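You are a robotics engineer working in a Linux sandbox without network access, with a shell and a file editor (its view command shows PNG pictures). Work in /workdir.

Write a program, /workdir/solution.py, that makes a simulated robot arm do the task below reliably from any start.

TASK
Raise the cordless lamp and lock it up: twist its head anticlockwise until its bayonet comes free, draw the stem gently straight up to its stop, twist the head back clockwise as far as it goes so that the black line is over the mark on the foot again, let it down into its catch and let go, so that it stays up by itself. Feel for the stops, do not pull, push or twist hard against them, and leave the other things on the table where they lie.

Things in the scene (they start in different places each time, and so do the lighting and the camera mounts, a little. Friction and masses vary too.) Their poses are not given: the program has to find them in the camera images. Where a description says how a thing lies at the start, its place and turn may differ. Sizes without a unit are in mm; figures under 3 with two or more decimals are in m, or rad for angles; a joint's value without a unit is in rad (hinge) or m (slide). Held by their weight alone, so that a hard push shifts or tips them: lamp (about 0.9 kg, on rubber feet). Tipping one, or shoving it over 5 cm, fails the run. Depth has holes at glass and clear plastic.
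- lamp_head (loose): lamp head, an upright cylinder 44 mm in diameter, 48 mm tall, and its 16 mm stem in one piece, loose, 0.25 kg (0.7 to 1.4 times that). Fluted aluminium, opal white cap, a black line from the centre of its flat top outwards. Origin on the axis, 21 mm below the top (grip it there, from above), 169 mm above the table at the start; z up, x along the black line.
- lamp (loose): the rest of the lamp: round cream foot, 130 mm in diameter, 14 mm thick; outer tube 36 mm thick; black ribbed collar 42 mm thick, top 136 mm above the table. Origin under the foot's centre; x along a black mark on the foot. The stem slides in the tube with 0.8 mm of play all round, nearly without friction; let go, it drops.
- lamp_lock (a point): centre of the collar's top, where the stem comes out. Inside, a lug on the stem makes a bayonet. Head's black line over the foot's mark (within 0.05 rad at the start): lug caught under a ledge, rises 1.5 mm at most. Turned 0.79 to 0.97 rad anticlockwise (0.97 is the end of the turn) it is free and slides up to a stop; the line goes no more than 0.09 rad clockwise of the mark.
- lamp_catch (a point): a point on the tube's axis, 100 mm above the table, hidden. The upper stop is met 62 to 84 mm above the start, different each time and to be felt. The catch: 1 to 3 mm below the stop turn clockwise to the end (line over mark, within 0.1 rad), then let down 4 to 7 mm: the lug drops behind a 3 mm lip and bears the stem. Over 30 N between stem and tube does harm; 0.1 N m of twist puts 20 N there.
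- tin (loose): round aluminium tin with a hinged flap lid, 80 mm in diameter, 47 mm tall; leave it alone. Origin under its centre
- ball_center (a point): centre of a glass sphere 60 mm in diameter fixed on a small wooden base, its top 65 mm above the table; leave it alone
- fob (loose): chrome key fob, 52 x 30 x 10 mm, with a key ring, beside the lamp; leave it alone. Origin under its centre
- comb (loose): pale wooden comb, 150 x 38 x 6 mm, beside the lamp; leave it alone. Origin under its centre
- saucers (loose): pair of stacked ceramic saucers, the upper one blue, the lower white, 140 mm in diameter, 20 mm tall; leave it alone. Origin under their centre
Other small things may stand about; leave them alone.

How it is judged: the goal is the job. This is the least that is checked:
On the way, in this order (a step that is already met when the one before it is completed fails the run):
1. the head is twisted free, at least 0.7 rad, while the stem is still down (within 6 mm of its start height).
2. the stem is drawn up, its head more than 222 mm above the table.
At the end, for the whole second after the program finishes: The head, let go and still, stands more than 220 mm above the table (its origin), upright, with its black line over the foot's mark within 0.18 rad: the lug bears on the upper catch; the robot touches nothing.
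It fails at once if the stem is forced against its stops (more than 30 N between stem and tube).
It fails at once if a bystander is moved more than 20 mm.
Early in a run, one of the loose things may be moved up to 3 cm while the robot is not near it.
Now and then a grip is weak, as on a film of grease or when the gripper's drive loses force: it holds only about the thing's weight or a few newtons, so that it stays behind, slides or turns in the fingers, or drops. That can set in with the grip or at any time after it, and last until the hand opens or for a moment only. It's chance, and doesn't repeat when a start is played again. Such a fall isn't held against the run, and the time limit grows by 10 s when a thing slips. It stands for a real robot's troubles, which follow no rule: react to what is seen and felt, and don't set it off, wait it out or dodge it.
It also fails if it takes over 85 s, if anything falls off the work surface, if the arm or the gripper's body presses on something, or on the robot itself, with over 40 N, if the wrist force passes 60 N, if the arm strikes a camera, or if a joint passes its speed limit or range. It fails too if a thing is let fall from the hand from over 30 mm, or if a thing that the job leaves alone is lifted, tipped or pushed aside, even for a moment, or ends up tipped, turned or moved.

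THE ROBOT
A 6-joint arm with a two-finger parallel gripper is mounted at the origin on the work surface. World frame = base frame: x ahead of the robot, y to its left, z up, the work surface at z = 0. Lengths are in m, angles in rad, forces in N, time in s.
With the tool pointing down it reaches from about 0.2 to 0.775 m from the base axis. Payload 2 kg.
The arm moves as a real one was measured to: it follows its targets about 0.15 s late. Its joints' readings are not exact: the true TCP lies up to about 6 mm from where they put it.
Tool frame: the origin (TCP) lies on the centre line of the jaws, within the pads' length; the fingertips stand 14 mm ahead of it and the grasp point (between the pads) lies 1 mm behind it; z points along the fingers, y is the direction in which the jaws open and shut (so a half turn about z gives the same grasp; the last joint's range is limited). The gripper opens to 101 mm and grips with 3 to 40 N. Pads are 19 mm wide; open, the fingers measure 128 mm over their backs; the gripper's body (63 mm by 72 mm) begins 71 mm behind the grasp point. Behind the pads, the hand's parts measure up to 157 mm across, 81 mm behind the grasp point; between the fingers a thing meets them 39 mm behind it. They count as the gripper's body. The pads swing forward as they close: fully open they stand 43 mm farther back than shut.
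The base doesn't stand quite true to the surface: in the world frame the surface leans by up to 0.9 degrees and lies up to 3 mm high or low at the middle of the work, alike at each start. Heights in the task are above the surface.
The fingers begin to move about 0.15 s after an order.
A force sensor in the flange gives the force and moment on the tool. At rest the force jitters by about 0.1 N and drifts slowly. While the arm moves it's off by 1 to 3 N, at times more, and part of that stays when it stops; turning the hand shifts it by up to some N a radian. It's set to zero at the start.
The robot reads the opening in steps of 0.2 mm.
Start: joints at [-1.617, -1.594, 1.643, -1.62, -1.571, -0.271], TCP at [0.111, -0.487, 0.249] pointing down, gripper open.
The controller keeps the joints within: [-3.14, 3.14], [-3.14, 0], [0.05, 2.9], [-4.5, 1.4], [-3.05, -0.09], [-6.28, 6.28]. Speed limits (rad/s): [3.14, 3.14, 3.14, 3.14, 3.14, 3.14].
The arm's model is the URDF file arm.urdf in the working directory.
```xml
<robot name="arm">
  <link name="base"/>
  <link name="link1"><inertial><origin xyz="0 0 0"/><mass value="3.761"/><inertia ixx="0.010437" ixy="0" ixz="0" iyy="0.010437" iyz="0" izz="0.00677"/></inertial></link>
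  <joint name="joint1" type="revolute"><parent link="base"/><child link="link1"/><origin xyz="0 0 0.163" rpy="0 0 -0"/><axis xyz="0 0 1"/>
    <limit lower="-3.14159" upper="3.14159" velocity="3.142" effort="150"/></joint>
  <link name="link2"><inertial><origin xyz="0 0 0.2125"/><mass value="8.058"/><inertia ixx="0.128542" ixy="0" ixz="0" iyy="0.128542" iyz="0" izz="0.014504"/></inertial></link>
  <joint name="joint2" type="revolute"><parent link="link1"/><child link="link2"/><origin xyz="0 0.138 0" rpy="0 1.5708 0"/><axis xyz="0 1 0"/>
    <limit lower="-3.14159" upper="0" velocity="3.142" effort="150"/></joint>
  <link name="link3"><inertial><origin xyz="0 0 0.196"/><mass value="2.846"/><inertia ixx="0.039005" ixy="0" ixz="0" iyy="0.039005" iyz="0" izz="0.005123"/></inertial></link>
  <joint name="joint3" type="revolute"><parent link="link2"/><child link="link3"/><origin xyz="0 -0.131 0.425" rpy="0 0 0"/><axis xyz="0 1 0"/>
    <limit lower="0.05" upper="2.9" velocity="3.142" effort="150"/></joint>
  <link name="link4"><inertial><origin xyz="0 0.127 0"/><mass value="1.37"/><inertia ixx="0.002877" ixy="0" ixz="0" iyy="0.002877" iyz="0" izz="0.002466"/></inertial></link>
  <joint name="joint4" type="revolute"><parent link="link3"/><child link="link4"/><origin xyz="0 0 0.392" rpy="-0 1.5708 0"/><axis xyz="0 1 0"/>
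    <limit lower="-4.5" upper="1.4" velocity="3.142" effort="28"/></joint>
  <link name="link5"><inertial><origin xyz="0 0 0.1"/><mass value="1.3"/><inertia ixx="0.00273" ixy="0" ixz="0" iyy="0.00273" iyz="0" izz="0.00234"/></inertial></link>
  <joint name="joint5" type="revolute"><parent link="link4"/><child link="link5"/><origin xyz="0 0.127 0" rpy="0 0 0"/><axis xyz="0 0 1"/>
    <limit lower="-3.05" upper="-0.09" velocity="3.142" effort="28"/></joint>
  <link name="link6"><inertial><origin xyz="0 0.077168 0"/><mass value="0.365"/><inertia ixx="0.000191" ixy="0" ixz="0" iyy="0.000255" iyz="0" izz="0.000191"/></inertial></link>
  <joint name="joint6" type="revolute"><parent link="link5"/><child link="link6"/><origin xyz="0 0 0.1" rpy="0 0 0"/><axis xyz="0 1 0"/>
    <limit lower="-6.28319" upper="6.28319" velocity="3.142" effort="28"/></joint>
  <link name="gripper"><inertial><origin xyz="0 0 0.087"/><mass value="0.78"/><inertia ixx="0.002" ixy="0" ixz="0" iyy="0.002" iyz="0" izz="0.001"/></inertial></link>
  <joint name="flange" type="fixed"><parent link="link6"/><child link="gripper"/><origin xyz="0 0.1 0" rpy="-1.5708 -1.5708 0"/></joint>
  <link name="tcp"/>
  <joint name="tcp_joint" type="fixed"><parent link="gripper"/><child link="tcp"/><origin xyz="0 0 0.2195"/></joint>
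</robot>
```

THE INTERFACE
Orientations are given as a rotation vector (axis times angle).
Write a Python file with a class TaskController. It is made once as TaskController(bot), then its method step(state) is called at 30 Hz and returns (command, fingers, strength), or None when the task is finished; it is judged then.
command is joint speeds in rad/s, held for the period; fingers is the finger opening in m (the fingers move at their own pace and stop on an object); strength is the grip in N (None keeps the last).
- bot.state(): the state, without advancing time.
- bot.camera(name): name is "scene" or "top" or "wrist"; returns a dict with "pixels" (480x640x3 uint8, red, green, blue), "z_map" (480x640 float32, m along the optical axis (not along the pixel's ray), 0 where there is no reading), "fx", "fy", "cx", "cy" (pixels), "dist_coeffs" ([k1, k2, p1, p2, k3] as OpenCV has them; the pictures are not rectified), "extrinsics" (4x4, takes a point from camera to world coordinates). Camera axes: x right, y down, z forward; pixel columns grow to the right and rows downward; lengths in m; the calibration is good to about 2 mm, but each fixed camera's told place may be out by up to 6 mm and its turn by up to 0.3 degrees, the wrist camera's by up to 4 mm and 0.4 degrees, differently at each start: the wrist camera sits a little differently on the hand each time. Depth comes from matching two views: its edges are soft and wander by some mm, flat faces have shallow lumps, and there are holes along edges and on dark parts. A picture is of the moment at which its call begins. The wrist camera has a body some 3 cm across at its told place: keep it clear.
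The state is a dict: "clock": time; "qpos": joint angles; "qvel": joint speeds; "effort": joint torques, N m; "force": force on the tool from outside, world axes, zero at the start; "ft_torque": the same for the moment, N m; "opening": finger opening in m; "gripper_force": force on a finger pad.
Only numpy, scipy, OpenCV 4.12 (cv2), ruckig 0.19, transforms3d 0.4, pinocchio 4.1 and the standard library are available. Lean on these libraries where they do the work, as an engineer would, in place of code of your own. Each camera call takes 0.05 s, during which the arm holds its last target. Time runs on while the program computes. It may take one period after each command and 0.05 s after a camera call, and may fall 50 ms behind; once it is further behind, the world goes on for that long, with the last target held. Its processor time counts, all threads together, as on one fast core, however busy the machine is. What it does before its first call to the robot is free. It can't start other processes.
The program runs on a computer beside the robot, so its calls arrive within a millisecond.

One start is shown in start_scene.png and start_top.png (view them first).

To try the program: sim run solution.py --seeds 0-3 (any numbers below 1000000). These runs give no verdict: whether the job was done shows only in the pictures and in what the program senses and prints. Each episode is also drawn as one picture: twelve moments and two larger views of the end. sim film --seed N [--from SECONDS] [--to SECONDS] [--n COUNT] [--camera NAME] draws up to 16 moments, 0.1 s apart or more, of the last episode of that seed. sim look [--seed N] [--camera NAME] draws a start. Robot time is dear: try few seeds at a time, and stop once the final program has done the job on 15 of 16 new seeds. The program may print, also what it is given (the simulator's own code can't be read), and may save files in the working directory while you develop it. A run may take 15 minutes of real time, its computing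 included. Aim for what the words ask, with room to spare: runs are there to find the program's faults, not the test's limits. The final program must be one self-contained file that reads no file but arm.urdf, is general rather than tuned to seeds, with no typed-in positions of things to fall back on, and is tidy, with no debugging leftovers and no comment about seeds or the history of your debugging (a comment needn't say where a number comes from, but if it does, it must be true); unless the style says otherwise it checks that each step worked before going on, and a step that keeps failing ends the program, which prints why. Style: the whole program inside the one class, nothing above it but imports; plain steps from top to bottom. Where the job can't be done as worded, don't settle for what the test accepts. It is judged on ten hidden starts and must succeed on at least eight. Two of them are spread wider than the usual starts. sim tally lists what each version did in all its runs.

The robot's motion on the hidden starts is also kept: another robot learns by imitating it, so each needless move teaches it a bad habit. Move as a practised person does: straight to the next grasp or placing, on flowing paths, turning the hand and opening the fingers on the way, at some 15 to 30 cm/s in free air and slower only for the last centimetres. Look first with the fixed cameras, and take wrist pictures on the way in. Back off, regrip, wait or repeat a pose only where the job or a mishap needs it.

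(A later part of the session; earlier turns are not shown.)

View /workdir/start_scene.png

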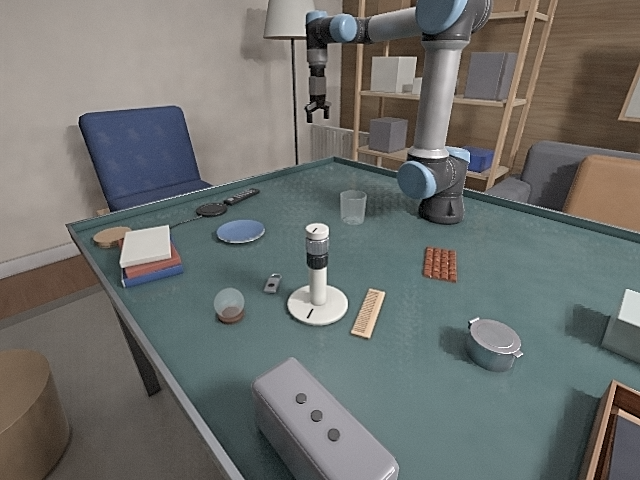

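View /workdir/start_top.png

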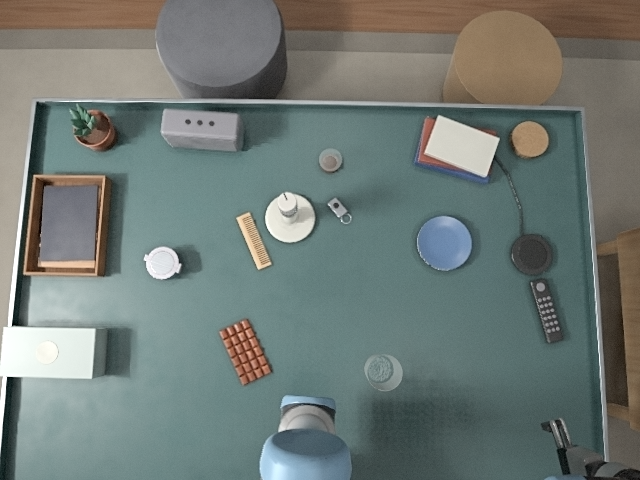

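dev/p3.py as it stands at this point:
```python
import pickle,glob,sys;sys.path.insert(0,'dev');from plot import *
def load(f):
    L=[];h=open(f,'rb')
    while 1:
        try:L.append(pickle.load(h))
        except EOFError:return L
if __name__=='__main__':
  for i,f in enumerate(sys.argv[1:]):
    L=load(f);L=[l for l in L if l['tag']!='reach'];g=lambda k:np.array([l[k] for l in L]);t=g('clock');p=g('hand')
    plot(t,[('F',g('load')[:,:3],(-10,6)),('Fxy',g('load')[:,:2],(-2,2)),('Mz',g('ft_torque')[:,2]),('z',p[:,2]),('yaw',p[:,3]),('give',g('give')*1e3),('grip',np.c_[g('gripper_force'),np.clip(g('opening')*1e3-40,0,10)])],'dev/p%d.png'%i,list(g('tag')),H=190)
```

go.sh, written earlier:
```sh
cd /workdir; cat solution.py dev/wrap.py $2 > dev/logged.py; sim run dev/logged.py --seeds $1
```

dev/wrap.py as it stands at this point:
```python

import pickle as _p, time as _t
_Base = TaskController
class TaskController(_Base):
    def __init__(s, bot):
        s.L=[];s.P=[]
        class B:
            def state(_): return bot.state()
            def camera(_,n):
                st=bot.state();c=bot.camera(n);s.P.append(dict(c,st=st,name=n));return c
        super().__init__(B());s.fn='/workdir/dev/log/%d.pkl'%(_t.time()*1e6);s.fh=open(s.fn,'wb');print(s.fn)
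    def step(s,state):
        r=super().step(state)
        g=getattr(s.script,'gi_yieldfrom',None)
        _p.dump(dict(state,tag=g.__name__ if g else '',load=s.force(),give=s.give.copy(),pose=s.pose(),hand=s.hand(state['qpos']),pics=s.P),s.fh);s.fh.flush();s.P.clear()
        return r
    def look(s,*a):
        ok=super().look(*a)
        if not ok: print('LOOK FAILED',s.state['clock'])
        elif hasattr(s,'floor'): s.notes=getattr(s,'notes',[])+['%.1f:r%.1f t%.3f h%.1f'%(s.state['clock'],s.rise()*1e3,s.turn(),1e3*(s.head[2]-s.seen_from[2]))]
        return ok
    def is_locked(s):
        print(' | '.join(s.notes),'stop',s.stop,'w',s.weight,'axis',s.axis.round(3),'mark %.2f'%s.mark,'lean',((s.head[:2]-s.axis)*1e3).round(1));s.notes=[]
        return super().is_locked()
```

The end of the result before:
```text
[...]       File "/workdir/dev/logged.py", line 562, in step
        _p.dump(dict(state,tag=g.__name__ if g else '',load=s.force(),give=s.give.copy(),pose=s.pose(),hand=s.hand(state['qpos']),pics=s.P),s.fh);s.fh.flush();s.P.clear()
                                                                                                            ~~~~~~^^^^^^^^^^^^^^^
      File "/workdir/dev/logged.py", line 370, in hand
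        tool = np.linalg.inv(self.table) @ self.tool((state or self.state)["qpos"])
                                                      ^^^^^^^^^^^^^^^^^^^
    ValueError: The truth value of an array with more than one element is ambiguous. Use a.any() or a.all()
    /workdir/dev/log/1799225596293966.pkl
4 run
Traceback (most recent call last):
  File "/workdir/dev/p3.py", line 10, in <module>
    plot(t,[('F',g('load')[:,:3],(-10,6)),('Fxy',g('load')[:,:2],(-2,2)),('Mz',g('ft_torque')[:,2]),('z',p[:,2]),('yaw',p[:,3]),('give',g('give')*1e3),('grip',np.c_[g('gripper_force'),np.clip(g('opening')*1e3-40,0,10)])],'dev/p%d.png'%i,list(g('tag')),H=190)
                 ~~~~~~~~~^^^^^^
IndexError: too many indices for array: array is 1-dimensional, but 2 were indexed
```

```bash
cd /workdir; sed -i "s/s.hand(state\['qpos'\])/s.hand(state)/" dev/wrap.py; rm dev/log/*; sh dev/go.sh 0-3; python3 dev/p3.py $(ls dev/log/*|tail -4)
```

```text
seed 0: ran (15.88 s)
  peaks (forces smoothed over 0.04 s; joint_speed as a share of its limit): {'wrist_N': 8.14, 'joint_speed': 0.32}
  printed:
    /workdir/dev/log/1799225604462974.pkl
    3.3:r-0.2 t0.002 h-5.6 | 4.2:r-0.1 t0.007 h26.0 | 5.5:r-0.2 t0.856 h25.9 | 9.7:r72.6 t0.878 h25.9 | 12.1:r72.3 t-0.147 h25.9 | 13.7:r66.5 t0.029 h25.1 stop 0.0745531522536804 w 3.229688749414592 axis [0.455 0.016] mark -0.57 lean [-3.1  7.1]
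    Locked 66 mm up, the line +0.03 rad from the mark.
seed 1: ran (16.22 s)
  peaks (forces smoothed over 0.04 s; joint_speed as a share of its limit): {'wrist_N': 5.6, 'joint_speed': 0.32}
  printed:
    /workdir/dev/log/1799225604437129.pkl
    3.6:r0.3 t0.004 h-5.7 | 4.6:r0.4 t0.005 h26.0 | 5.9:r0.4 t0.857 h26.0 | 10.2:r73.1 t0.879 h26.0 | 12.4:r72.8 t-0.123 h25.9 | 14.0:r67.2 t0.007 h25.3 stop 0.07506843522481282 w 1.7904792749272407 axis [0.602 0.043] mark 0.55 lean [-8.   0.9]
    Locked 67 mm up, the line +0.01 rad from the mark.
seed 2: ran (14.75 s)
  peaks (forces smoothed over 0.04 s; joint_speed as a share of its limit): {'wrist_N': 7.51, 'joint_speed': 0.32}
  printed:
    /workdir/dev/log/1799225604488192.pkl
    2.8:r0.2 t0.009 h-6.5 | 3.8:r0.4 t0.014 h26.1 | 5.1:r0.4 t0.863 h26.1 | 8.4:r67.1 t0.884 h26.0 | 10.9:r66.9 t-0.161 h26.0 | 12.5:r61.2 t-0.003 h25.3 stop 0.06913088988720106 w 2.819277809705162 axis [ 0.448 -0.152] mark -0.48 lean [-3.1  6.6]
    Locked 61 mm up, the line -0.00 rad from the mark.
seed 3: ran (16.78 s)
  peaks (forces smoothed over 0.04 s; joint_speed as a share of its limit): {'wrist_N': 5.96, 'joint_speed': 0.32}
  printed:
    /workdir/dev/log/1799225604378460.pkl
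    3.2:r-0.0 t0.011 h-7.6 | 4.1:r0.1 t0.011 h26.0 | 5.5:r-0.0 t0.873 h25.9 | 10.4:r76.9 t0.900 h26.0 | 13.0:r76.6 t-0.193 h25.9 | 14.6:r70.9 t0.020 h25.3 stop 0.07890989402600615 w 1.8482157086583815 axis [ 0.583 -0.098] mark 0.10 lean [-7.6  4.2]
    Locked 71 mm up, the line +0.03 rad from the mark.
seed 0 drawn, picture: /workdir/pics/film_20_0.png
seed 1 drawn, picture: /workdir/pics/film_20_1.png
seed 2 drawn, picture: /workdir/pics/film_20_2.png
seed 3 drawn, picture: /workdir/pics/film_20_3.png
4 run
```

View /workdir/pics/film_20_3.png

View /workdir/dev/p0.png

View /workdir/dev/p3.png

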